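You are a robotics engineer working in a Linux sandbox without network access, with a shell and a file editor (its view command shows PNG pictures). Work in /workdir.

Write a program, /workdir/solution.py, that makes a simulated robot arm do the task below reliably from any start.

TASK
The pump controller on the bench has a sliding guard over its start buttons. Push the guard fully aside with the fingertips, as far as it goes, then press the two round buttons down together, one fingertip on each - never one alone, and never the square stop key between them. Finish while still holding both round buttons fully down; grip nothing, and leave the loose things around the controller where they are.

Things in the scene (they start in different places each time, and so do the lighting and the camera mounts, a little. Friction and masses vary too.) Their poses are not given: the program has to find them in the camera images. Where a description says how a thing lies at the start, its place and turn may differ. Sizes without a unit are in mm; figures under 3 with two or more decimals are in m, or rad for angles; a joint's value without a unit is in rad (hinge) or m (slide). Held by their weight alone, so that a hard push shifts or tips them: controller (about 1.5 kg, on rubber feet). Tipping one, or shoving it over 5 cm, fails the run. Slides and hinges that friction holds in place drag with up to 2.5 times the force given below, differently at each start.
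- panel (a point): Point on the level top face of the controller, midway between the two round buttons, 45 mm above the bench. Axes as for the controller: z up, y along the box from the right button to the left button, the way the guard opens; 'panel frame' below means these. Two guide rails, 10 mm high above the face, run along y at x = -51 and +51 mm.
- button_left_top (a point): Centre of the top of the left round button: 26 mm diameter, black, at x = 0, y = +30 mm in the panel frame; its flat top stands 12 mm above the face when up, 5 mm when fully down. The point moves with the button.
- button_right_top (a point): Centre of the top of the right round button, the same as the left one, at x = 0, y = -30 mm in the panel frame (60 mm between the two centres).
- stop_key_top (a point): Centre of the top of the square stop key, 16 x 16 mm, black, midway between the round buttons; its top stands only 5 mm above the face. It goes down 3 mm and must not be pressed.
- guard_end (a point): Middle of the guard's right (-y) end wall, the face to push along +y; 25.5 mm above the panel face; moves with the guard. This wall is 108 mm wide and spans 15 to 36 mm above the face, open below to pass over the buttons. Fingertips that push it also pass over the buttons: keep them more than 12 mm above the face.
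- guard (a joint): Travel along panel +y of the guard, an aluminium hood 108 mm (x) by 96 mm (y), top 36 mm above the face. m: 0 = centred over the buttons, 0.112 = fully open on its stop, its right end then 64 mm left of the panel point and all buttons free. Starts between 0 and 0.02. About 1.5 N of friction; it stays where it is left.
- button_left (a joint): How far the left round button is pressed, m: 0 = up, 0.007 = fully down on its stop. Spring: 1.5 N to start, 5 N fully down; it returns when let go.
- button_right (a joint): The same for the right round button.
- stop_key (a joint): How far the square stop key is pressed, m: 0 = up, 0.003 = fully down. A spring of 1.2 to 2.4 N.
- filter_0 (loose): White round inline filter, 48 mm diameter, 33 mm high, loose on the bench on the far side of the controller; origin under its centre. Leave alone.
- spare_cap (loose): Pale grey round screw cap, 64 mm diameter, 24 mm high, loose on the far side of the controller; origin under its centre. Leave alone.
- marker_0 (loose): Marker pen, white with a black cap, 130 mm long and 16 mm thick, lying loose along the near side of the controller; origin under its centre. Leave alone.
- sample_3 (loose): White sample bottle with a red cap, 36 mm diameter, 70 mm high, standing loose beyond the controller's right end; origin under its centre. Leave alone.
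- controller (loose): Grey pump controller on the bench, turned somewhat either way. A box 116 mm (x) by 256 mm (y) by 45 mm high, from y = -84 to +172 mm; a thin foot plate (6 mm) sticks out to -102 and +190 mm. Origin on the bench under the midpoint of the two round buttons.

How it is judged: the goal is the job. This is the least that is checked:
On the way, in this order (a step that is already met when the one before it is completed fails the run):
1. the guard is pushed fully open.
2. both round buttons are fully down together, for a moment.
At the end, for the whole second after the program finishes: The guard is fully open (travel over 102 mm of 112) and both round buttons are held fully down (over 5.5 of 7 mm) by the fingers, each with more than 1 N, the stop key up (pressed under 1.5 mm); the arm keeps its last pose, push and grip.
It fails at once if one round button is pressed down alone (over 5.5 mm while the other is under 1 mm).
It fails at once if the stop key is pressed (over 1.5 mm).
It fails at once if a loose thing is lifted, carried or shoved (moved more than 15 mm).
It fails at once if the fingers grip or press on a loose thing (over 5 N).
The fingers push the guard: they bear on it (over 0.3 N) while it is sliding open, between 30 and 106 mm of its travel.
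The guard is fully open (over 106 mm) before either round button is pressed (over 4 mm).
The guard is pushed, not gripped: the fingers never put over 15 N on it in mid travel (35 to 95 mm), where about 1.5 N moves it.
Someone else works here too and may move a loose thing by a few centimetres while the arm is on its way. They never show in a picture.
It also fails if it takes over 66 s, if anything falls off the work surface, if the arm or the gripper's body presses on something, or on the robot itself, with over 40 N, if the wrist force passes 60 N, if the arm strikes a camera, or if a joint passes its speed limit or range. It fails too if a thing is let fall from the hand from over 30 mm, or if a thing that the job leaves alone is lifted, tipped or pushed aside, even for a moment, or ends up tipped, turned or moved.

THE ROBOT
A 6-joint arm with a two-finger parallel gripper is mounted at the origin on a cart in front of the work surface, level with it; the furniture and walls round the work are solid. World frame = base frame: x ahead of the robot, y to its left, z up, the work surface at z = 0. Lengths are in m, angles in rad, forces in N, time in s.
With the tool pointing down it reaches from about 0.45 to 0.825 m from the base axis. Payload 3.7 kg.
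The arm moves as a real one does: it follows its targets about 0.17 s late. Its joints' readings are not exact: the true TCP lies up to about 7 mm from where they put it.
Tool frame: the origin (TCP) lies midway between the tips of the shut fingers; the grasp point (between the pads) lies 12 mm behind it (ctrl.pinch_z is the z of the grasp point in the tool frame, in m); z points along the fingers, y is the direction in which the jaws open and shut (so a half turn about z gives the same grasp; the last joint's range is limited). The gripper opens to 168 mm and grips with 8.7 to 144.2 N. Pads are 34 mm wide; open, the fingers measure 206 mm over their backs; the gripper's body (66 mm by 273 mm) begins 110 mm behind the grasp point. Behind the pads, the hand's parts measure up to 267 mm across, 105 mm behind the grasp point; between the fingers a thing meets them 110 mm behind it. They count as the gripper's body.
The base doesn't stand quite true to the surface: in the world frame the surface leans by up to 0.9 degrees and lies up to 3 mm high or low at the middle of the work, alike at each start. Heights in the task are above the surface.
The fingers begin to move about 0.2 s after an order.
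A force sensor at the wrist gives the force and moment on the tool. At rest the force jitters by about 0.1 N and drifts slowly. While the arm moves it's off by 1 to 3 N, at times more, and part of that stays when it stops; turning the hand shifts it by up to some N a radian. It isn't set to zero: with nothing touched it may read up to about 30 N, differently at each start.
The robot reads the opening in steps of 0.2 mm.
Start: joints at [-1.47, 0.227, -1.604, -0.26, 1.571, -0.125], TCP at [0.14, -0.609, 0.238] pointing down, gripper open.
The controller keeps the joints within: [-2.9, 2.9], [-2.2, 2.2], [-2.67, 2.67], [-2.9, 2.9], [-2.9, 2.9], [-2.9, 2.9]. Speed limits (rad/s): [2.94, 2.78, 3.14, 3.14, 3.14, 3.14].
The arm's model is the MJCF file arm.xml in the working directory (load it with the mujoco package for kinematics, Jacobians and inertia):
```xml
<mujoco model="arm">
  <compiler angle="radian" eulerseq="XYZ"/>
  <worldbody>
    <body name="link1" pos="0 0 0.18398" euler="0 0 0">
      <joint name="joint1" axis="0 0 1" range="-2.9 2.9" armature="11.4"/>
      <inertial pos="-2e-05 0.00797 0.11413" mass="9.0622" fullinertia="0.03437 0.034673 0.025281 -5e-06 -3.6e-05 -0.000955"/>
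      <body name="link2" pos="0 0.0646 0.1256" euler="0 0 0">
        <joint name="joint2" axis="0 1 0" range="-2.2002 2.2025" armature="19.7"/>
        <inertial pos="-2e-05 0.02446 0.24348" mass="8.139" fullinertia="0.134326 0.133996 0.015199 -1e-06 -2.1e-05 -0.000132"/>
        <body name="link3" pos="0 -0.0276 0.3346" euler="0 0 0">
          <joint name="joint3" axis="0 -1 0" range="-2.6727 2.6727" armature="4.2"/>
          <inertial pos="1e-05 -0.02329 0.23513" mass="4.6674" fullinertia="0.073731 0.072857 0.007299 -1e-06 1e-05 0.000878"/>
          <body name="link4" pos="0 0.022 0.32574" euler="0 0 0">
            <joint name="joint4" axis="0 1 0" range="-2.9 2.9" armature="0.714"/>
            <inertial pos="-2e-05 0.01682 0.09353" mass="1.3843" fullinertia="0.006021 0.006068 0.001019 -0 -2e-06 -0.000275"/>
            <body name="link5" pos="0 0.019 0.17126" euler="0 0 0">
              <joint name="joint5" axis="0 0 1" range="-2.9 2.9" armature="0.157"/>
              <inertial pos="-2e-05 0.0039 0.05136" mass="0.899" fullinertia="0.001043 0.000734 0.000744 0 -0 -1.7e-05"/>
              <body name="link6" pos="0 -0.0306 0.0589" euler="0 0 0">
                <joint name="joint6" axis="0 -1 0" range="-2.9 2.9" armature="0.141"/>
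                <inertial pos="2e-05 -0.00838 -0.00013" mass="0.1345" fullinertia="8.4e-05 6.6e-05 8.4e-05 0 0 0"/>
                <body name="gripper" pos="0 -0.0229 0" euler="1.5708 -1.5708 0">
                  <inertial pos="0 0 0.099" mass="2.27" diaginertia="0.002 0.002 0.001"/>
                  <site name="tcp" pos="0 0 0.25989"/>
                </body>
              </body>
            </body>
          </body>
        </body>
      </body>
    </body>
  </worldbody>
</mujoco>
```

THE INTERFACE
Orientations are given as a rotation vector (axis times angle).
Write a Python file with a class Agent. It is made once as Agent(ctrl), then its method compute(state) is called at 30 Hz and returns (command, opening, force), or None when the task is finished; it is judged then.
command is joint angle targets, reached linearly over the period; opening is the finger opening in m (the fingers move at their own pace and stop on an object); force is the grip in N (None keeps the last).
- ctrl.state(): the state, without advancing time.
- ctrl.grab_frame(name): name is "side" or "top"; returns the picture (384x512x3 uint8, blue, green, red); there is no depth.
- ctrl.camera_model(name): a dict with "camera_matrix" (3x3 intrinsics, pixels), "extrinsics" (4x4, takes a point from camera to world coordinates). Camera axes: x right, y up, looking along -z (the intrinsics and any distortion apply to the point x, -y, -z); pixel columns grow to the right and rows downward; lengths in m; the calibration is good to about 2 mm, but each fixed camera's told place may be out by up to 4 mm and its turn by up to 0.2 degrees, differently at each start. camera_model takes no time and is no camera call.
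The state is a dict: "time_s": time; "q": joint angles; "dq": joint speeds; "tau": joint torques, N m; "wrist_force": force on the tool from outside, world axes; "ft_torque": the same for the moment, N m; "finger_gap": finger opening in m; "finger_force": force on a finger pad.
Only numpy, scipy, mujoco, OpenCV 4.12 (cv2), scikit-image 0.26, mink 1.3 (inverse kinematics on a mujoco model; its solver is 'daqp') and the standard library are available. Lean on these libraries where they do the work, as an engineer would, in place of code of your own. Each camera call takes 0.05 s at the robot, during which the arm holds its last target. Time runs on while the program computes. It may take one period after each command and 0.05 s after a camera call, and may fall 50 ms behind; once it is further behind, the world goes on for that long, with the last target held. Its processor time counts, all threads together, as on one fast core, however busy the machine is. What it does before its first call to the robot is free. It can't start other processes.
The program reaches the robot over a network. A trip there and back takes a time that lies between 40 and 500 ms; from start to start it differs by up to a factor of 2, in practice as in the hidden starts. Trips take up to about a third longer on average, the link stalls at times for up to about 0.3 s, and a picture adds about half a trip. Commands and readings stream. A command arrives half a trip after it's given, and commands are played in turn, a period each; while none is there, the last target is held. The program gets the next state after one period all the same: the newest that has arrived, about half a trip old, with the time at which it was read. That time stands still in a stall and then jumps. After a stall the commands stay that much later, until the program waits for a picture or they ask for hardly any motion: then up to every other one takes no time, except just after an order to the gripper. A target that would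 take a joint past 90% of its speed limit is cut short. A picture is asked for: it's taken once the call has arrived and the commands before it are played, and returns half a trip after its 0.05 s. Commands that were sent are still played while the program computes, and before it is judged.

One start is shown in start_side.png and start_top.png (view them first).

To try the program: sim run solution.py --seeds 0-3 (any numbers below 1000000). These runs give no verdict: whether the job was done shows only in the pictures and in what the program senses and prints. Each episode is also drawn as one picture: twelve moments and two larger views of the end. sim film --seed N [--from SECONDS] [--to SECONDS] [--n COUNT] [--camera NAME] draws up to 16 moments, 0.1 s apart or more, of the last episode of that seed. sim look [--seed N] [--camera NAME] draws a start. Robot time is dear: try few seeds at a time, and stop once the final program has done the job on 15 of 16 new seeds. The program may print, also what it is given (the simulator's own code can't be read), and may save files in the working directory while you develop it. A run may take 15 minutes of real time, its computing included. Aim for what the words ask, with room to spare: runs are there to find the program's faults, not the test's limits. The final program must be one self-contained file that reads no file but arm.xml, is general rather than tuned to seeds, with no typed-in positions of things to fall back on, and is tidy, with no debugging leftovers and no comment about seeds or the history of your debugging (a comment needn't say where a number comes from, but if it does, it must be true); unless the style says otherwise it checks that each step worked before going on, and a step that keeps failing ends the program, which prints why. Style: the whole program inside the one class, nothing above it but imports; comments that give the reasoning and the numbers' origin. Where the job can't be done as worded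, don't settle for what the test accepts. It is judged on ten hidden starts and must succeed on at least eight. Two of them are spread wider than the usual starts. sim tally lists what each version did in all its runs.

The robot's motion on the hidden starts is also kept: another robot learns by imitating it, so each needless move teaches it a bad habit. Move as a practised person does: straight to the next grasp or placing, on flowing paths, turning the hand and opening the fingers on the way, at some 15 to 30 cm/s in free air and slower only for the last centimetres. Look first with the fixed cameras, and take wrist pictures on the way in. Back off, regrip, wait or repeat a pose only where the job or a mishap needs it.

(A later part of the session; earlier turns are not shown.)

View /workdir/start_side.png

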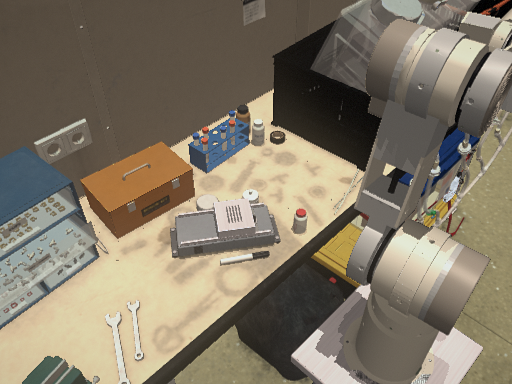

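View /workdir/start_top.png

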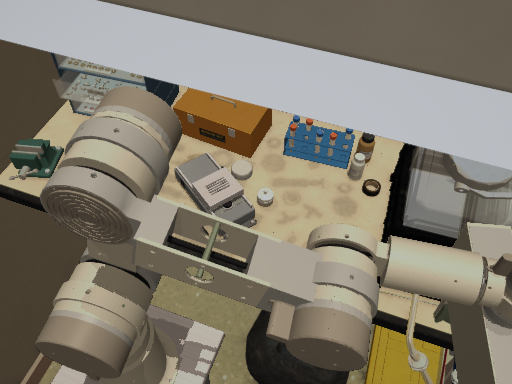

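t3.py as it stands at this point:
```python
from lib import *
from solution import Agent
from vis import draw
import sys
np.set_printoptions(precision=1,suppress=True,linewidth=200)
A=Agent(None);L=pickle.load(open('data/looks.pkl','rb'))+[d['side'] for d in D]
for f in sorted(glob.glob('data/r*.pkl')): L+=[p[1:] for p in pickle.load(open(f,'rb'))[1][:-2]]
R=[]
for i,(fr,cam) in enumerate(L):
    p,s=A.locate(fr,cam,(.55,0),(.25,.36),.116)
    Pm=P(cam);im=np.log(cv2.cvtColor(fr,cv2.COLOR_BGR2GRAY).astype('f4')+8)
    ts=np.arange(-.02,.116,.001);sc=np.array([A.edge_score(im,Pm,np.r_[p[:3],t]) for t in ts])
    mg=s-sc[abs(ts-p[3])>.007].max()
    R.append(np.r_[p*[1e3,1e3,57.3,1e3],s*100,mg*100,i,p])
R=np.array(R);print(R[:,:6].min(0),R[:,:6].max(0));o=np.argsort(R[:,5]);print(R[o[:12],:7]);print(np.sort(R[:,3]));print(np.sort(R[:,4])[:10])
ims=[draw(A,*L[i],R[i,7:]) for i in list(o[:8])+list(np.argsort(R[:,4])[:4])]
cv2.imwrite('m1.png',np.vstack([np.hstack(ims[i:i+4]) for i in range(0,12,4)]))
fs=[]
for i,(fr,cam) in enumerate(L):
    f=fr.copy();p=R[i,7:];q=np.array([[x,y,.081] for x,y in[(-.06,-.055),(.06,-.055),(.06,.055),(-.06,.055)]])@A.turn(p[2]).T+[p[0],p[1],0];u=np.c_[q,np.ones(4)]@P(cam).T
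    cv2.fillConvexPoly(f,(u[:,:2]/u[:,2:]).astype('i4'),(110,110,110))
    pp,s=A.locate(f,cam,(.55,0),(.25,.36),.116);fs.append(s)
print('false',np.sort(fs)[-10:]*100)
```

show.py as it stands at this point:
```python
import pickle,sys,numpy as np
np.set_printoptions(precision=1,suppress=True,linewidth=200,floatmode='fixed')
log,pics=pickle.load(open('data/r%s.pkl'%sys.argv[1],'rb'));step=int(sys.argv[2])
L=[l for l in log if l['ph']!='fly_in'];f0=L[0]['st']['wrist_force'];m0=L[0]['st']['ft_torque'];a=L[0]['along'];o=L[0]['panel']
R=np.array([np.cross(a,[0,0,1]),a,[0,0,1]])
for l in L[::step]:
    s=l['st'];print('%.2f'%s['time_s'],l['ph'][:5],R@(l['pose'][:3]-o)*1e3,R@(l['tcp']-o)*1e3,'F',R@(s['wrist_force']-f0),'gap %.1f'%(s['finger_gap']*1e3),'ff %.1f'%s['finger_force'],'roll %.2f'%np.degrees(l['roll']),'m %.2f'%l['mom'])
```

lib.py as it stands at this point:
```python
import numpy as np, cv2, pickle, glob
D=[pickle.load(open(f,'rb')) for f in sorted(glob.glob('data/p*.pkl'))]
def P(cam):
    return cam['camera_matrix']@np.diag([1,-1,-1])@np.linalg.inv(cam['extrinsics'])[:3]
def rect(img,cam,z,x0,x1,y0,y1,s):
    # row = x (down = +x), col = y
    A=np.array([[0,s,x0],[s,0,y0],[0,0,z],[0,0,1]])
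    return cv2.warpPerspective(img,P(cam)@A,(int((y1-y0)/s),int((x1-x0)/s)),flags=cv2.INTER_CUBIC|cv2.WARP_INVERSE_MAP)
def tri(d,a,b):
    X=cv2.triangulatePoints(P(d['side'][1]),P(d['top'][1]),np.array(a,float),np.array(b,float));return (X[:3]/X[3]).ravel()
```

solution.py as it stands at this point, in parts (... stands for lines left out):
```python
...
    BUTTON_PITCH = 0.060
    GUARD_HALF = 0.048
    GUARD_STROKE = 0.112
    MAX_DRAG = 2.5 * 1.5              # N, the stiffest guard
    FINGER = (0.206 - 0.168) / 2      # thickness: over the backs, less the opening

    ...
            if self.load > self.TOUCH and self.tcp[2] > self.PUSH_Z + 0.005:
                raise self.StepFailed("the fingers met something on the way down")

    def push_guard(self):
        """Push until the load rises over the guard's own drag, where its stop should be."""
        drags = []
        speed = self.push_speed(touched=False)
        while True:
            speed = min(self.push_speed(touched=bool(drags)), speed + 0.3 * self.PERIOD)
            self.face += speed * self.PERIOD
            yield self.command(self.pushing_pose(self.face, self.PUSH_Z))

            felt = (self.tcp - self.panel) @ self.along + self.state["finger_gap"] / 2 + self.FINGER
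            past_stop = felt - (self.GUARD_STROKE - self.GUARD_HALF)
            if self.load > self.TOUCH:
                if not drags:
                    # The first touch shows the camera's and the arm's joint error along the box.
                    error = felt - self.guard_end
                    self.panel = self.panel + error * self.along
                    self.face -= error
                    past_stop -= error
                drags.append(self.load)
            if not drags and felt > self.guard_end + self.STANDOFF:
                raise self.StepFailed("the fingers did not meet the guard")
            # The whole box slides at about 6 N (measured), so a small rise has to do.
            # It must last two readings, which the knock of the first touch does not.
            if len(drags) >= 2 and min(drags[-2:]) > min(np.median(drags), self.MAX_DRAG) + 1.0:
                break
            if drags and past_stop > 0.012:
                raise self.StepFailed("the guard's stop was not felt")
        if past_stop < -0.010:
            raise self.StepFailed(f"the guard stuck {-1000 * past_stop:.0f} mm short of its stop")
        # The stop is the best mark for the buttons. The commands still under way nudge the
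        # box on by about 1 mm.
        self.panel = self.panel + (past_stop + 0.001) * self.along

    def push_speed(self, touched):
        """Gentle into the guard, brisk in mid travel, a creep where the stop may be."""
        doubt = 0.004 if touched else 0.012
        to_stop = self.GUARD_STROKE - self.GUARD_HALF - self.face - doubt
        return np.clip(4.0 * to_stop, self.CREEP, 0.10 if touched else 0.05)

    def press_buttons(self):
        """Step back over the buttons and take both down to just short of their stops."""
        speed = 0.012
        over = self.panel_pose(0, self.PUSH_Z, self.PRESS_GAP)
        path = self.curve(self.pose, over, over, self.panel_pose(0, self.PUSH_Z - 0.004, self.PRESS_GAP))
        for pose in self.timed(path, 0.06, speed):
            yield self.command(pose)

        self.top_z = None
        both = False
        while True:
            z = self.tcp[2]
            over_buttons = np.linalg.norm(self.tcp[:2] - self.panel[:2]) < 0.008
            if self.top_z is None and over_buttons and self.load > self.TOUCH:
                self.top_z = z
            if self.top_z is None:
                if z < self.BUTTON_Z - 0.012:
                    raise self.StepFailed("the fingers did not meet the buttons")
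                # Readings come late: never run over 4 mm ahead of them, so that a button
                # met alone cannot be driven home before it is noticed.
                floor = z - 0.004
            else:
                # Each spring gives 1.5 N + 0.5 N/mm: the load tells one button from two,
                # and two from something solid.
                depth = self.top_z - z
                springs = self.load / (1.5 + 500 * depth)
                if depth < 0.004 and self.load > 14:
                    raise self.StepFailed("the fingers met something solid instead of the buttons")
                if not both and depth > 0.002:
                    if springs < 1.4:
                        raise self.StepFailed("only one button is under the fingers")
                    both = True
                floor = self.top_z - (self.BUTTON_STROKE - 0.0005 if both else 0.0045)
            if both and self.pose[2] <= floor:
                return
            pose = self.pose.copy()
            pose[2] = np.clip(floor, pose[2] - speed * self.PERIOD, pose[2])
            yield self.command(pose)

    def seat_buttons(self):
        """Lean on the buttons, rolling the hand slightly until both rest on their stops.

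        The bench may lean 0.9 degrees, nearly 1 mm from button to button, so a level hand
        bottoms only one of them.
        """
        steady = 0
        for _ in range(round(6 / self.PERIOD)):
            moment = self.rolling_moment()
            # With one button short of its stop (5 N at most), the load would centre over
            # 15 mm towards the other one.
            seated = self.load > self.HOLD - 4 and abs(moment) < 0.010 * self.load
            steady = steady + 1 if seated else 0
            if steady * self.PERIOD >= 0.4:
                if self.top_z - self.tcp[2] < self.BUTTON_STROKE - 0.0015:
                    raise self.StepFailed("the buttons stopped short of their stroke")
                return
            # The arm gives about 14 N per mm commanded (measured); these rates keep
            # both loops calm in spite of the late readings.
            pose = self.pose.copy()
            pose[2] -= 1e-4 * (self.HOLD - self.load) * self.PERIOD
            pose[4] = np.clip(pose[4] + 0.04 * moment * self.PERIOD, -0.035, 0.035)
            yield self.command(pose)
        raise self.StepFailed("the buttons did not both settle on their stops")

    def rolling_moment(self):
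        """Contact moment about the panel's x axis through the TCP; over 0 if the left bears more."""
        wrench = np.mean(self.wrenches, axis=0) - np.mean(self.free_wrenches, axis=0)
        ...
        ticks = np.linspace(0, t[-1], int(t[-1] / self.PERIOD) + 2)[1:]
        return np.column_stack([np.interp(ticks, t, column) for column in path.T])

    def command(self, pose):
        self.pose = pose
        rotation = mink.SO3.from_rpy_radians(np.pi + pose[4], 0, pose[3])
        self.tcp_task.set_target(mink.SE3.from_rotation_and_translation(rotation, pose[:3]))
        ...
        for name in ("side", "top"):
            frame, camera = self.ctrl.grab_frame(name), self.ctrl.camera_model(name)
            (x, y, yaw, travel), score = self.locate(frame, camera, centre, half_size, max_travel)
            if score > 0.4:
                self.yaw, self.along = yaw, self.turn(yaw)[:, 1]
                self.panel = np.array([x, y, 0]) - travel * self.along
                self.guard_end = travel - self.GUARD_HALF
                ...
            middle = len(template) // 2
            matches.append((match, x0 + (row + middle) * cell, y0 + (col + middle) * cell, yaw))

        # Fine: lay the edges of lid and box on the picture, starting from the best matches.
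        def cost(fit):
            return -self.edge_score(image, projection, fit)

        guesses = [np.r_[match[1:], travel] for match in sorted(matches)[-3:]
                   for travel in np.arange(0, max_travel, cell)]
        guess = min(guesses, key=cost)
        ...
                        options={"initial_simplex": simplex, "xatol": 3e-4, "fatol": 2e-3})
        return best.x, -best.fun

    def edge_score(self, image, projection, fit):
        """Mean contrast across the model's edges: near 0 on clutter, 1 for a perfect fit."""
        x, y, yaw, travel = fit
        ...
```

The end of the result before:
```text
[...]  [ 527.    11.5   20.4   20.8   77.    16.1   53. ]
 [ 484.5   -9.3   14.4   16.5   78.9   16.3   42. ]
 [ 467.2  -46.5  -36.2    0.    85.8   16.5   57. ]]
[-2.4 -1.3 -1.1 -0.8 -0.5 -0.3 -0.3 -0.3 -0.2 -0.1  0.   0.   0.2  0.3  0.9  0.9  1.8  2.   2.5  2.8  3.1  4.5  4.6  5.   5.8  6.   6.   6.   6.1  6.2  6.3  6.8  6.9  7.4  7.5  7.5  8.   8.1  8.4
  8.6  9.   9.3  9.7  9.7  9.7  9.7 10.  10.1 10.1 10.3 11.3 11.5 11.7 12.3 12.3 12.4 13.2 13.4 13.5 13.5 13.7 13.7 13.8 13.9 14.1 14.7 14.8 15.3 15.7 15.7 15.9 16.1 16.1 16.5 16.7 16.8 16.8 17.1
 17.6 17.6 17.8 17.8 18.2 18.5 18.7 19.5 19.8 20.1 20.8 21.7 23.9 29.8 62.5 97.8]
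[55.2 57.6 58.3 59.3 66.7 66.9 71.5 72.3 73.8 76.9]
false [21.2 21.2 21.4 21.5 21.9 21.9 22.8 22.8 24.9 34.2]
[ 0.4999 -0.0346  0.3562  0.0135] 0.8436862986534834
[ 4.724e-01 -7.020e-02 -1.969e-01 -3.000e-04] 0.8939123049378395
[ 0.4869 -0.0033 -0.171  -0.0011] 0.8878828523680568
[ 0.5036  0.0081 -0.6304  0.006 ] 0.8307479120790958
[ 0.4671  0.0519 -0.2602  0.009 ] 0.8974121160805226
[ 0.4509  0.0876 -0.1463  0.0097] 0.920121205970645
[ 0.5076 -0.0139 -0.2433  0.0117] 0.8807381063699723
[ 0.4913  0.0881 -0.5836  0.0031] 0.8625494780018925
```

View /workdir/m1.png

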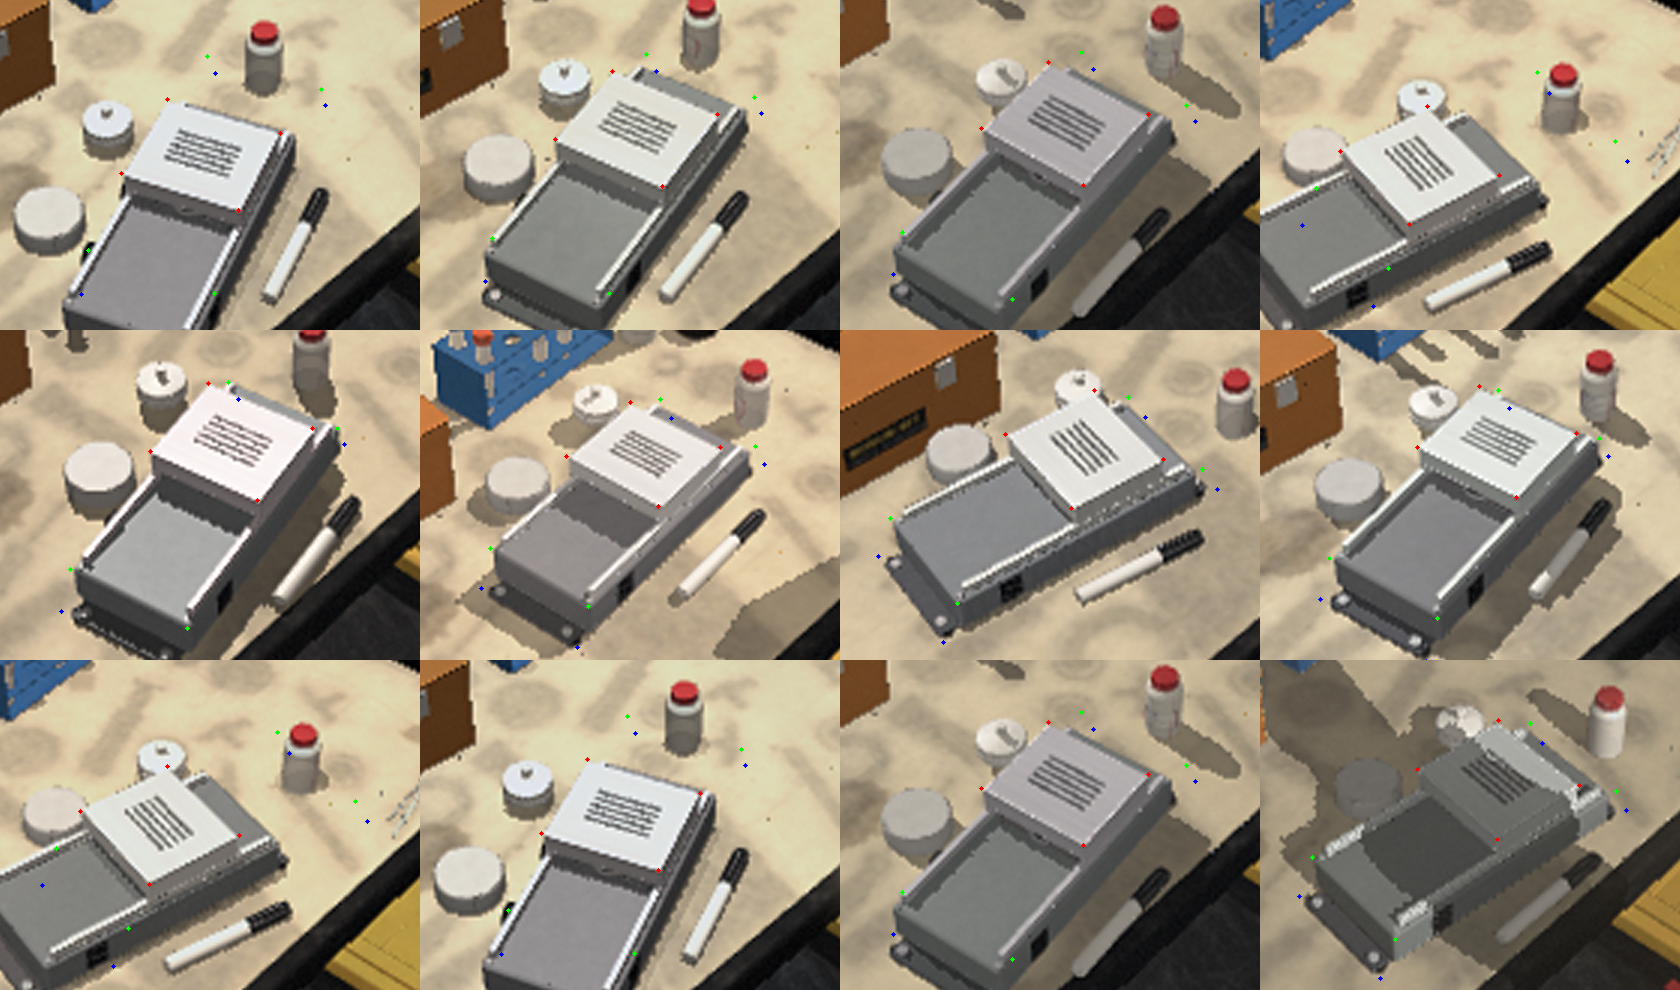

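```bash
cd /workdir; python - <<'E'
s=open('solution.py').read()
def between(a,b,new):
    global s
    i=s.index(a);j=s.index(b,i);s=s[:i]+new+s[j:]
between('        guesses = [np.r_','    def edge_score','''        # The screws that fix the travel are small, so the turn is scanned along with it, and
        # the scan is repeated once the lid's place is sharp.
        fit = np.r_[max(matches)[1:], 0]
        simplex = np.vstack([np.zeros(4), np.diag([0.0015, 0.0015, 0.02, 0.0015])])
        for turns in (np.radians([-3, -1.5, 0, 1.5, 3]), [0]):
            fit = min((np.r_[fit[:2], fit[2] + turn, travel] for turn in turns
                       for travel in np.arange(0, max_travel, cell)), key=cost)
            fit = minimize(cost, fit, method="Nelder-Mead",
                           options={"initial_simplex": fit + simplex, "xatol": 3e-4, "fatol": 2e-3}).x
        return fit, -cost(fit)

''')
s=s.replace("starting from the best matches","starting from the best match")
s=s.replace('''            if score > 0.4:
''','''            # In trial pictures the box scored over 0.55 and clutter under 0.35.
            if score > 0.45:
''')
between('    def push_guard','    def push_speed','''    def push_guard(self):
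        """Push until the load rises over the guard's own drag, where its stop should be."""
        drags = []
        speed = self.push_speed(touched=False)
        last_free = self.measured_face()
        while True:
            speed = min(self.push_speed(touched=bool(drags)), speed + 0.3 * self.PERIOD)
            self.face += speed * self.PERIOD
            yield self.command(self.pushing_pose(self.face, self.PUSH_Z))

            if self.load > self.TOUCH:
                if not drags:
                    # The first touch shows the sum of the camera's and the arm's error along
                    # the box. It came between two readings, which a stall can set far apart.
                    error = np.clip(self.guard_end, last_free, self.measured_face()) - self.guard_end
                    self.panel = self.panel + error * self.along
                    self.face -= error
                drags.append(self.load)
            elif not drags:
                last_free = self.measured_face()
                if last_free > self.guard_end + self.STANDOFF:
                    raise self.StepFailed("the fingers did not meet the guard")

            past_stop = self.measured_face() - self.OPEN_END
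            # The whole box slides at about 6 N (measured), so a small rise has to do.
            # It must last two readings, so that a mere knock does not count.
            if len(drags) >= 2 and min(drags[-2:]) > min(np.median(drags), self.MAX_DRAG) + 1.0:
                break
            if drags and past_stop > 0.015:
                raise self.StepFailed("the guard's stop was not felt")
        if past_stop < -0.012:
            raise self.StepFailed(f"the guard stuck {-1000 * past_stop:.0f} mm short of its stop")
        # The stop is the best mark for the buttons. The commands still under way nudge the
        # box on by about 1 mm.
        self.panel = self.panel + (past_stop + 0.001) * self.along

    def measured_face(self):
        """Panel y of the back of the left finger, by the latest reading."""
        return (self.tcp - self.panel) @ self.along + self.state["finger_gap"] / 2 + self.FINGER

''')
s=s.replace("to_stop = self.GUARD_STROKE - self.GUARD_HALF - self.face - doubt","to_stop = self.OPEN_END - self.face - doubt")
s=s.replace("    MAX_DRAG =","    OPEN_END = GUARD_STROKE - GUARD_HALF  # panel y of the guard's right end, fully open\n    MAX_DRAG =")
between('    def press_buttons','    def rolling_moment','''    def press_buttons(self):
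        """Step back over the buttons and take both down to the end of their stroke."""
        speed = 0.012
        over = self.panel_pose(0, self.PUSH_Z, self.PRESS_GAP)
        path = self.curve(self.pose, over, over, self.panel_pose(0, self.PUSH_Z - 0.005, self.PRESS_GAP))
        for pose in self.timed(path, 0.06, speed):
            yield self.command(pose)

        # Feel for the tops; the first readings still show the push on the guard. Staying
        # within 3 mm of the readings keeps a landing on something solid near 40 N at most.
        while self.load < self.TOUCH or np.linalg.norm(self.tcp[:2] - self.panel[:2]) > 0.008:
            if self.tcp[2] < self.BUTTON_Z - 0.012:
                raise self.StepFailed("the fingers did not meet the buttons")
            yield self.sink(self.tcp[2] - 0.003, speed)
        # Each spring gives 1.5 N + 0.5 N/mm, so the load tells how far in a late reading is.
        self.top_z = self.tcp[2] + np.clip((self.load - 3.0) / 1000, 0, 0.003)

        # The load also tells two springs from one. Until it has, stay short of 5.5 mm,
        # where a button counts as pressed.
        for _ in range(round(2 / self.PERIOD)):
            depth = self.top_z - self.tcp[2]
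            if self.load > 12:
                raise self.StepFailed("the fingers met something solid instead of the buttons")
            if depth > 0.001 and self.load > 1.45 * (1.5 + 500 * depth):
                break
            yield self.sink(max(self.top_z - 0.0045, self.tcp[2] - 0.003), speed)
        else:
            raise self.StepFailed("only one button is under the fingers")

        bottom = self.top_z - self.BUTTON_STROKE
        while self.pose[2] > bottom:
            yield self.sink(bottom, speed)

    def seat_buttons(self):
        """Lean on the buttons, rolling the hand slightly until both rest on their stops.

        The bench's lean and the arm's own error can set the fingertips over 1 mm out of
        level with the buttons, and then only one of them bottoms.
        """
        steady = 0
        for _ in range(round(6 / self.PERIOD)):
            moment = self.rolling_moment()
            # With one button short of its stop (5 N at most), a load of 19 N would centre
            # 14 mm or more towards the other one.
            level = abs(moment) < 0.012 * self.load
            steady = steady + 1 if level and self.load > self.HOLD - 3 else 0
            if steady * self.PERIOD >= 0.3:
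                if self.top_z - self.tcp[2] < self.BUTTON_STROKE - 0.0015:
                    raise self.StepFailed("the buttons stopped short of their stroke")
                return
            # The arm gives about 14 N per mm and 1.3 N m per degree commanded (measured).
            # At these rates the late readings do not carry it out of the level band.
            pose = self.pose.copy()
            pose[2] -= 1e-4 * (self.HOLD - self.load) * self.PERIOD
            if not level and self.load > 12:
                pose[4] += np.sign(moment) * np.radians(0.7) * self.PERIOD
            yield self.command(pose)
        raise self.StepFailed("the buttons did not both settle on their stops")

''')
s=s.replace('''    def command(self, pose):
''','''    def sink(self, floor, speed):
        """The command one period further straight down, but not below the floor."""
        pose = self.pose.copy()
        pose[2] = np.clip(floor, pose[2] - speed * self.PERIOD, pose[2])
        return self.command(pose)

    def command(self, pose):
        """The (joint targets, opening, force) that take the hand to a pose."""
''')
open('solution.py','w').write(s)
E
python t3.py; cat solution.py tail.py > dev.py; sim run dev.py --seeds 3-6 | tee out.txt
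```

```text
[ 420.5 -214.8  -39.6   -2.2   59.4   12. ] [534.1 118.8  41.2  23.3  92.   25.8]
[[ 533.2 -128.8    5.1   18.    77.1   12.    77. ]
 [ 436.8  -46.9   11.6    5.1   84.4   13.6   46. ]
 [ 429.6   -3.     7.     0.9   78.    14.7   62. ]
 [ 527.5   12.    -9.1    4.7   86.4   15.2    8. ]
 [ 507.2  -58.6   10.4    0.8   79.    15.6   63. ]
 [ 431.   -78.3   -6.2    8.3   59.4   16.1   51. ]
 [ 527.    11.5   20.4   19.2   77.4   16.2   53. ]
 [ 467.   -46.6  -36.3   -0.4   85.8   16.6   57. ]
 [ 444.7   80.7   -7.1    6.1   89.5   16.7   19. ]
 [ 504.9  -51.5    9.8   17.7   81.2   17.    33. ]
 [ 460.3  -14.1   24.4   10.3   78.    17.3   48. ]
 [ 428.5    3.4    6.4    6.9   88.3   17.3   38. ]]
[-2.2 -1.2 -1.1 -0.8 -0.5 -0.5 -0.4 -0.3 -0.2 -0.2 -0.1  0.1  0.1  0.4  0.8  0.9  0.9  1.8  1.9  2.   2.5  2.7  3.3  4.5  4.7  5.1  5.8  6.   6.   6.   6.1  6.3  6.3  6.8  6.9  7.4  7.6  7.7  8.
  8.2  8.3  8.5  9.1  9.3  9.5  9.6  9.6  9.7 10.  10.2 10.2 10.3 11.4 11.6 11.6 12.  12.2 12.3 13.1 13.2 13.4 13.5 13.5 13.6 13.6 13.6 13.8 14.  14.6 14.8 15.2 15.6 15.8 16.  16.1 16.1 16.6 16.7
 17.  17.  17.2 17.5 17.7 17.7 18.  18.3 18.5 18.6 18.7 19.2 20.3 20.3 22.  23.3]
[59.4 66.7 71.5 72.3 73.8 76.9 77.1 77.2 77.4 77.9]
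false [20.6 20.9 21.1 21.4 21.9 22.9 22.9 23.1 24.9 34.1]
seed 3: ran (12.69 s, 0.07 s of it while the program computed)
  peaks (forces smoothed over 0.04 s; joint_speed as a share of its limit): {'wrist_N': 32.16, 'joint_speed': 0.21}
  printed:
    fit [486.9, -3.4, -9.7, -1.1] 0.89
    fit [488.3, -3.6, -9.1, -1.3] 0.83
    shifts [1.5, 0.8] drag 2.4 top 58.0 depth 7.4 load 26.6 cop -1.6 roll 0.63 {'fly_': 0.0, 'lowe': 3.0, 'push': 4.0, 'pres': 7.0, 'seat': 9.3, '': 10.9}
    log 148722
seed 4: ran (12.39 s, 0.06 s of it while the program computed)
  peaks (forces smoothed over 0.04 s; joint_speed as a share of its limit): {'wrist_N': 28.28, 'joint_speed': 0.22}
  printed:
    fit [467.2, 51.8, -14.8, 9.1] 0.9
    fit [467.2, 51.8, -14.9, 8.6] 0.88
    shifts [-0.6, -0.4] drag 3.2 top 58.5 depth 7.1 load 23.9 cop 1.7 roll 0.28 {'fly_': 0.0, 'lowe': 3.1, 'push': 4.0, 'pres': 7.1, 'seat': 9.5, '': 10.7}
    log 141655
seed 5: ran (12.97 s, 0.07 s of it while the program computed)
  peaks (forces smoothed over 0.04 s; joint_speed as a share of its limit): {'wrist_N': 32.84, 'joint_speed': 0.23}
  printed:
    fit [451.0, 87.6, -8.4, 9.7] 0.92
    fit [451.6, 87.4, -8.3, 10.2] 0.79
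    shifts [0.3, 0.1] drag 3.0 top 59.3 depth 7.4 load 28.0 cop -1.1 roll 0.44 {'fly_': 0.0, 'lowe': 3.2, 'push': 4.3, 'pres': 7.3, 'seat': 9.5, '': 11.1}
    log 118860
seed 6: ran (11.96 s, 0.07 s of it while the program computed)
  peaks (forces smoothed over 0.04 s; joint_speed as a share of its limit): {'wrist_N': 29.33, 'joint_speed': 0.21}
  printed:
    fit [508.1, -14.0, -13.6, 11.6] 0.88
    fit [508.1, -13.9, -13.7, 11.6] 0.85
    shifts [-0.9, -0.7] drag 2.0 top 57.5 depth 7.3 load 23.8 cop -2.4 roll 0.51 {'fly_': 0.0, 'lowe': 2.9, 'push': 4.2, 'pres': 6.7, 'seat': 8.9, '': 10.3}
    log 144631
seed 3 drawn, picture: /workdir/pics/film_17_3.png
seed 4 drawn, picture: /workdir/pics/film_17_4.png
seed 5 drawn, picture: /workdir/pics/film_17_5.png
seed 6 drawn, picture: /workdir/pics/film_17_6.png
4 run
```

View /workdir/pics/film_17_5.png

```bash
cd /workdir; python show.py 118860 3; cat > ends.py <<'E'
from lib import *
from solution import Agent
import sys
A=Agent(None);o=[]
for k in sys.argv[1:]:
    log,pics=pickle.load(open('data/r%s.pkl'%k,'rb'));c=np.r_[log[-1]['panel'][:2],.05,1];row=[]
    for n,f,cam in [pics[1]]+pics[-2:]:
        u=P(cam)@c;u=u[:2]/u[2];row.append(cv2.warpAffine(f,np.array([[4,0,240-4*u[0]],[0,4,170-4*u[1]]]),(440,340),flags=cv2.INTER_CUBIC))
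    p0,s0=A.locate(*pics[1][1:],c[:2],(.17,.17),.03);p,s=A.locate(*pics[-2][1:],c[:2],(.2,.2),.116)
    pan=lambda p:p[:2]-p[3]*A.turn(p[2])[:2,1]
    print(k,'end travel %.1f score %.2f box shift'%(p[3]*1e3,s),((pan(p)-pan(p0))*1e3).round(1),'turn %.1f'%np.degrees(p[2]-p0[2]))
    o.append(np.hstack(row))
cv2.imwrite('m1.png',np.vstack(o[:4]))
E
python ends.py $(awk '/log/{print $2}' out.txt)
```

View /workdir/m1.png

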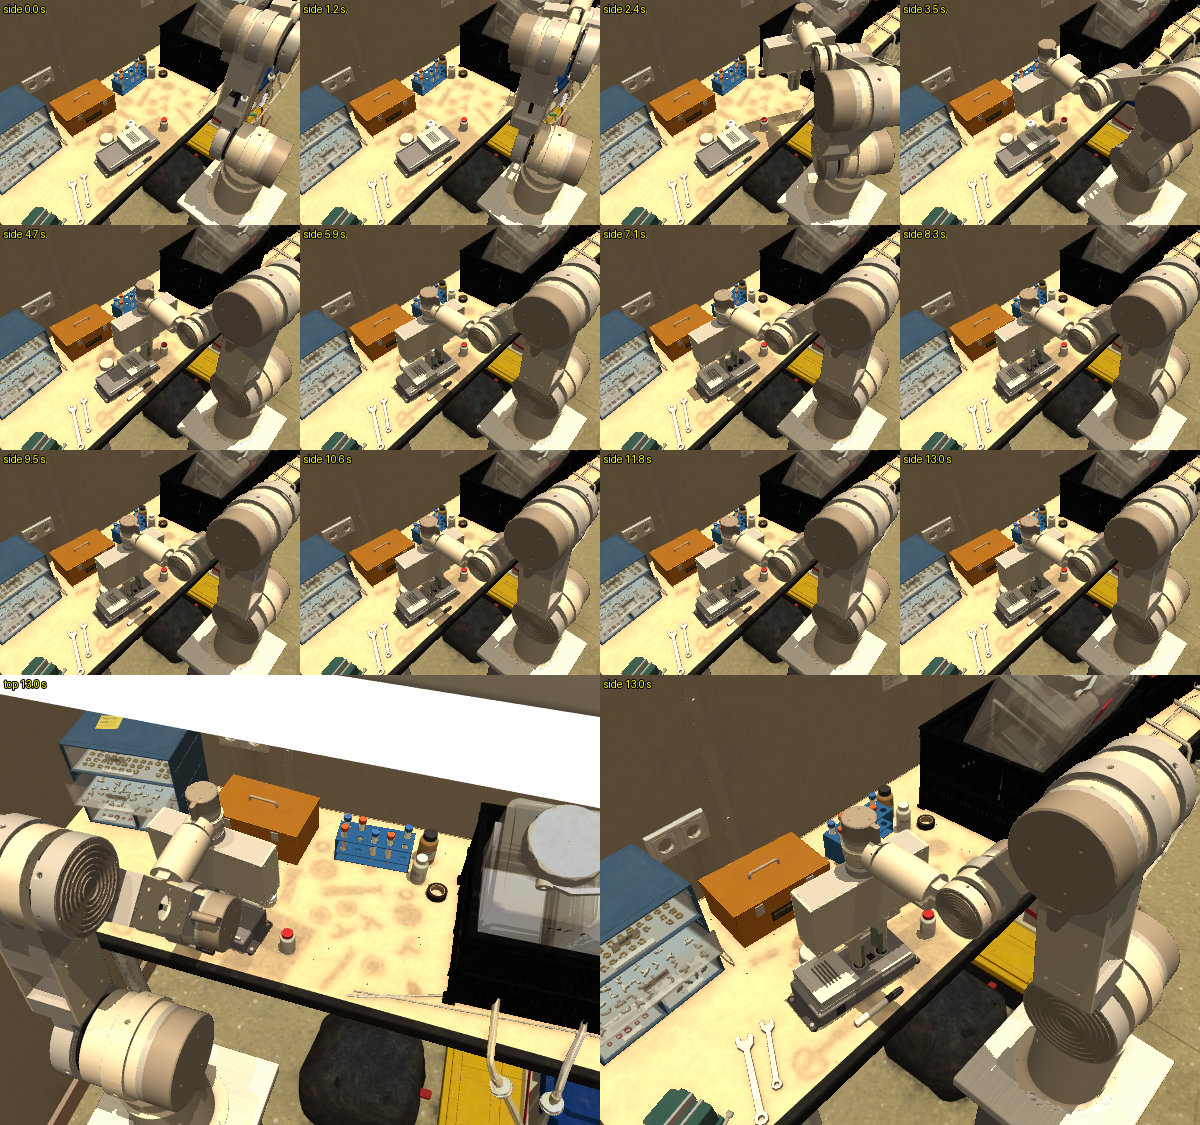

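```text
3.21 lower [ -0.5 -77.7 124.9] [  -1.5 -104.3  133.9] F [0.0 0.0 0.0] gap 1.9 ff 0.0 roll 0.00 m 0.04
3.60 lower [ -0.2 -77.8 120.9] [ -0.7 -78.7 125.5] F [-1.3 -0.2 -1.7] gap 1.9 ff 0.0 roll 0.00 m -0.11
3.68 lower [ -0.1 -77.7 112.0] [ -0.6 -78.5 125.4] F [-1.0 -0.6 -1.4] gap 1.9 ff 0.0 roll 0.00 m -0.04
3.79 lower [ -0.0 -77.6 100.7] [  0.0 -78.4 125.4] F [-0.7 -1.2 -1.0] gap 1.9 ff 0.0 roll 0.00 m 0.05
3.90 lower [ -0.0 -77.2  91.1] [  0.1 -78.3 122.7] F [-1.1 -0.1 -2.2] gap 1.9 ff 0.0 roll 0.00 m 0.03
3.99 lower [ -0.0 -76.7  83.1] [  0.5 -78.1 119.6] F [-0.9 -0.3  0.1] gap 1.9 ff 0.0 roll 0.00 m -0.04
4.09 lower [ -0.0 -75.8  76.4] [  1.2 -77.9 112.3] F [-0.6 -0.5 -0.1] gap 1.9 ff 0.0 roll 0.00 m -0.04
4.19 lower [ -0.0 -73.8  71.0] [  0.4 -77.7 101.2] F [-1.1 -0.5 -1.1] gap 1.9 ff 0.0 roll 0.00 m -0.03
4.30 lower [ -0.0 -69.4  69.0] [ -0.4 -77.3  90.0] F [-1.8 -0.7 -1.0] gap 1.9 ff 0.0 roll 0.00 m -0.03
4.40 push_ [  0.0 -64.4  69.0] [ -0.6 -76.8  81.9] F [ 0.0 -0.4 -1.2] gap 1.9 ff 0.0 roll 0.00 m 0.03
4.50 push_ [ -0.0 -59.4  69.0] [ -0.6 -75.7  75.3] F [-1.0 -0.4 -1.7] gap 1.9 ff 0.0 roll 0.00 m -0.01
4.60 push_ [ -0.0 -54.4  69.0] [ -0.8 -73.2  70.4] F [-0.6 -1.0 -2.1] gap 1.9 ff 0.0 roll 0.00 m 0.08
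4.69 push_ [ -0.0 -49.4  69.0] [ -0.9 -69.3  68.6] F [-0.5 -0.3 -2.0] gap 1.9 ff 0.0 roll 0.00 m 0.02
4.79 push_ [  0.0 -44.4  69.0] [ -1.0 -64.3  68.5] F [-1.6 -1.0 -2.1] gap 1.9 ff 0.0 roll 0.00 m -0.01
4.90 push_ [  0.0 -39.6  69.0] [ -0.2 -58.7  69.3] F [-1.2  0.2 -1.6] gap 1.9 ff 0.0 roll 0.00 m -0.03
5.00 push_ [ -0.0 -35.5  69.0] [  0.1 -54.2  69.4] F [-3.0 -3.4  0.4] gap 1.9 ff 1.5 roll 0.00 m -0.06
5.09 push_ [  0.0 -29.4  69.0] [  0.2 -49.8  69.3] F [-2.3 -2.8  1.0] gap 1.9 ff 1.5 roll 0.00 m -0.07
5.20 push_ [  0.0 -22.7  69.0] [  0.2 -44.4  69.3] F [-1.8 -3.3  1.5] gap 1.9 ff 1.5 roll 0.00 m -0.01
5.29 push_ [  0.0 -15.9  69.0] [  0.3 -40.2  69.3] F [-1.9 -3.4  0.8] gap 1.9 ff 1.5 roll 0.00 m 0.07
5.40 push_ [-0.0 -9.2 69.0] [  0.4 -35.0  69.3] F [-2.1 -3.7  0.4] gap 3.7 ff 1.5 roll 0.00 m 0.04
5.49 push_ [-0.0 -2.4 69.0] [  0.4 -29.5  69.3] F [-1.8 -4.0  1.2] gap 7.5 ff 1.6 roll 0.00 m 0.11
5.60 push_ [ 0.0  4.7 69.0] [  0.5 -22.1  69.3] F [ 0.5 -3.6  1.2] gap 14.1 ff 1.6 roll 0.00 m 0.11
5.70 push_ [-0.0 10.3 69.0] [  0.5 -15.2  69.4] F [ 1.4 -4.0  1.2] gap 20.5 ff 1.6 roll 0.00 m 0.17
5.78 push_ [-0.0 14.0 69.0] [ 0.4 -9.6 69.3] F [ 1.5 -4.0  1.7] gap 26.1 ff 1.5 roll 0.00 m 0.03
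5.90 push_ [-0.0 16.3 69.0] [ 0.2 -1.7 69.1] F [ 1.0 -3.9  1.1] gap 33.4 ff 1.6 roll 0.00 m 0.18
5.99 push_ [-0.0 17.9 69.0] [ 0.1  4.5 69.1] F [ 1.4 -3.5  1.1] gap 39.0 ff 1.5 roll 0.00 m 0.16
6.09 push_ [-0.0 18.9 69.0] [-0.1 10.1 68.9] F [ 1.3 -2.9  0.1] gap 40.7 ff 1.5 roll 0.00 m 0.11
6.20 push_ [ 0.0 19.6 69.0] [-0.1 14.0 68.9] F [ 0.7 -3.5  0.2] gap 40.9 ff 1.4 roll 0.00 m 0.06
6.29 push_ [-0.0 20.3 69.0] [-0.1 16.1 68.9] F [ 0.6 -3.2 -0.5] gap 40.9 ff 1.4 roll 0.00 m 0.08
6.39 push_ [-0.0 21.0 69.0] [-0.1 17.6 68.9] F [ 0.5 -3.0 -0.1] gap 40.9 ff 1.4 roll 0.00 m 0.05
6.48 push_ [-0.0 21.7 69.0] [-0.1 18.6 68.9] F [ 0.7 -3.1 -0.2] gap 40.9 ff 1.4 roll 0.00 m 0.04
6.60 push_ [-0.0 22.4 69.0] [-0.1 19.5 68.9] F [ 0.4 -3.1 -0.4] gap 40.9 ff 1.4 roll 0.00 m 0.05
6.70 push_ [-0.0 23.1 69.0] [-0.1 20.3 68.9] F [ 0.5 -3.2 -0.0] gap 40.9 ff 1.4 roll 0.00 m 0.04
6.79 push_ [-0.0 23.8 69.0] [-0.1 21.0 69.0] F [ 0.4 -3.6 -0.7] gap 40.9 ff 1.4 roll 0.00 m 0.14
6.90 push_ [ 0.0 24.5 69.0] [-0.0 21.8 69.0] F [ 0.2 -3.3 -0.8] gap 40.9 ff 1.4 roll 0.00 m 0.09
6.99 push_ [-0.0 25.2 69.0] [-0.0 22.4 69.0] F [ 0.3 -3.0 -0.9] gap 40.9 ff 1.4 roll 0.00 m 0.04
7.09 push_ [-0.0 25.9 69.0] [-0.0 23.2 69.0] F [ 0.1 -3.5 -0.6] gap 40.9 ff 1.4 roll 0.00 m 0.06
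7.19 push_ [-0.0 26.6 69.0] [-0.0 23.9 69.0] F [ 0.2 -3.2 -0.5] gap 40.9 ff 1.6 roll 0.00 m 0.08
7.30 press [-0.0 25.8 69.0] [ 0.1 24.0 69.0] F [-2.3 -8.8  2.8] gap 40.9 ff 4.0 roll 0.00 m 0.14
7.40 press [-0.0 20.6 69.0] [ 0.2 24.2 69.0] F [ -2.9 -10.0   4.4] gap 40.9 ff 4.4 roll 0.00 m 0.27
7.50 press [-0.0 14.7 69.0] [ 0.2 24.9 69.0] F [-1.3 -8.7  2.4] gap 40.9 ff 4.1 roll 0.00 m 0.25
7.60 press [-0.0  8.8 68.8] [ 0.2 25.3 69.0] F [-1.0 -8.5  2.2] gap 40.9 ff 3.9 roll 0.00 m 0.16
7.69 press [-0.0  3.0 68.2] [ 0.2 25.1 69.0] F [-0.9 -1.4 -0.2] gap 40.9 ff 0.7 roll 0.00 m 0.09
7.79 press [-0.0  0.4 64.7] [-0.4 21.8 68.5] F [-1.2  0.2 -0.9] gap 40.9 ff 0.0 roll 0.00 m -0.06
7.89 press [ 0.0  0.4 64.0] [-0.6 15.6 68.4] F [-0.5 -0.2 -1.5] gap 40.9 ff 0.0 roll 0.00 m 0.07
8.00 press [ 0.0  0.4 64.0] [-0.0  8.7 68.8] F [-0.3 -0.1 -1.9] gap 40.9 ff 0.0 roll 0.00 m 0.01
8.10 press [ 0.0  0.4 64.0] [ 0.7  3.2 68.2] F [-0.9 -0.9 -0.8] gap 40.9 ff 0.0 roll 0.00 m -0.03
8.20 press [ 0.0  0.4 63.3] [ 0.5  0.8 65.8] F [-1.1 -0.9 -1.8] gap 40.9 ff 0.0 roll 0.00 m 0.11
8.29 press [ 0.0  0.4 62.1] [-0.3  0.5 63.9] F [-0.8 -0.3 -2.1] gap 40.9 ff 0.0 roll 0.00 m -0.00
8.40 press [ 0.0  0.4 60.9] [-0.2  0.5 63.8] F [-0.5 -0.3 -1.5] gap 40.9 ff 0.0 roll 0.00 m -0.05
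8.50 press [ 0.0  0.4 60.8] [ 0.1  0.5 64.0] F [-0.7 -0.2 -1.2] gap 40.9 ff 0.0 roll 0.00 m -0.02
8.59 press [ 0.0  0.4 60.7] [ 0.4  0.5 63.7] F [-0.7  0.1 -0.9] gap 40.9 ff 0.0 roll 0.00 m -0.01
8.69 press [ 0.0  0.4 59.6] [ 0.2  0.5 62.4] F [-0.3 -0.7 -1.6] gap 40.9 ff 0.0 roll 0.00 m 0.00
8.79 press [ 0.0  0.4 58.4] [-0.2  0.4 60.9] F [-0.8 -0.5 -1.4] gap 40.9 ff 0.0 roll 0.00 m 0.06
8.89 press [ 0.0  0.4 57.5] [-0.2  0.4 60.5] F [-0.9 -0.7 -1.0] gap 40.9 ff 0.0 roll 0.00 m 0.04
8.99 press [ 0.0  0.4 57.1] [ 0.2  0.4 60.1] F [-1.0 -0.8 -0.9] gap 40.9 ff 0.0 roll 0.00 m 0.02
9.10 press [ 0.0  0.4 56.1] [ 0.2  0.4 59.0] F [-2.3 -0.7  1.8] gap 40.9 ff 1.5 roll 0.00 m 0.03
9.19 press [ 0.0  0.4 54.9] [ 0.2  0.4 58.0] F [-1.1 -0.0  2.9] gap 40.9 ff 1.9 roll 0.00 m -0.06
9.28 press [ 0.0  0.4 53.7] [ 0.2  0.4 57.4] F [-2.1 -0.1  3.4] gap 40.9 ff 2.2 roll 0.00 m -0.02
9.40 press [ 0.0  0.4 52.5] [ 0.2  0.4 56.7] F [-3.1  0.0  4.1] gap 40.9 ff 2.6 roll 0.00 m -0.03
9.49 seat_ [ 0.0  0.4 52.2] [ 0.2  0.4 55.6] F [-3.6 -0.0  5.5] gap 40.9 ff 3.2 roll 0.00 m -0.02
9.60 seat_ [ 0.0  0.4 52.1] [ 0.2  0.4 54.3] F [-4.2  0.0  6.9] gap 40.9 ff 3.8 roll 0.00 m 0.07
9.68 seat_ [ 0.0  0.4 52.0] [ 0.2  0.5 53.3] F [-4.4  0.6  7.6] gap 40.9 ff 4.3 roll 0.00 m 0.06
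9.80 seat_ [ 0.0  0.4 51.8] [ 0.2  0.5 52.5] F [-4.7  0.9  8.1] gap 40.9 ff 4.7 roll 0.00 m 0.04
9.89 seat_ [ 0.0  0.4 51.7] [ 0.2  0.5 52.3] F [-5.9  1.1  9.1] gap 40.9 ff 5.1 roll 0.00 m 0.02
10.00 seat_ [ 0.0  0.4 51.6] [ 0.2  0.5 52.2] F [-8.2  0.6 11.9] gap 40.9 ff 6.6 roll 0.00 m 0.05
10.09 seat_ [ 0.0  0.4 51.5] [ 0.2  0.5 52.2] F [-9.9  0.0 14.4] gap 40.9 ff 7.8 roll 0.00 m 0.14
10.20 seat_ [ 0.0  0.4 51.5] [ 0.3  0.5 52.1] F [-12.0  -0.8  17.1] gap 40.9 ff 9.4 roll 0.00 m 0.22
10.30 seat_ [ 0.0  0.4 51.5] [ 0.3  0.5 52.1] F [-13.6  -1.3  19.5] gap 40.9 ff 10.6 roll 0.07 m 0.32
10.39 seat_ [ 0.0  0.4 51.5] [ 0.3  0.5 52.0] F [-14.4  -1.5  21.1] gap 40.9 ff 11.3 roll 0.14 m 0.37
10.50 seat_ [ 0.0  0.4 51.5] [ 0.3  0.5 52.0] F [-15.1  -1.8  22.2] gap 40.9 ff 11.8 roll 0.21 m 0.35
10.59 seat_ [ 0.0  0.4 51.5] [ 0.3  0.5 52.0] F [-14.3  -2.9  21.5] gap 40.9 ff 11.5 roll 0.28 m 0.34
10.69 seat_ [ 0.0  0.4 51.5] [ 0.3  0.6 52.0] F [-13.3  -3.4  20.9] gap 40.9 ff 11.2 roll 0.35 m 0.31
10.80 seat_ [ 0.0  0.4 51.5] [ 0.3  0.6 52.0] F [-13.4  -3.7  21.7] gap 40.9 ff 11.6 roll 0.42 m 0.29
10.89 seat_ [ 0.0  0.4 51.5] [ 0.3  0.6 52.0] F [-14.0  -3.5  22.9] gap 40.9 ff 12.1 roll 0.44 m 0.25
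11.00 seat_ [ 0.0  0.4 51.6] [ 0.4  0.6 51.9] F [-14.8  -3.3  24.6] gap 40.9 ff 13.0 roll 0.44 m 0.13
11.10 seat_ [ 0.0  0.4 51.6] [ 0.4  0.6 51.9] F [-15.7  -2.9  26.2] gap 40.9 ff 13.9 roll 0.44 m -0.01
148722 end travel 110.5 score 0.76 box shift [-0.8  0.7] turn -0.8
141655 end travel 111.8 score 0.81 box shift [0.6 0.7] turn 0.4
118860 end travel 110.8 score 0.80 box shift [1.3 1.6] turn 0.4
144631 end travel 110.9 score 0.78 box shift [ 5.6 -0.7] turn 1.8
```

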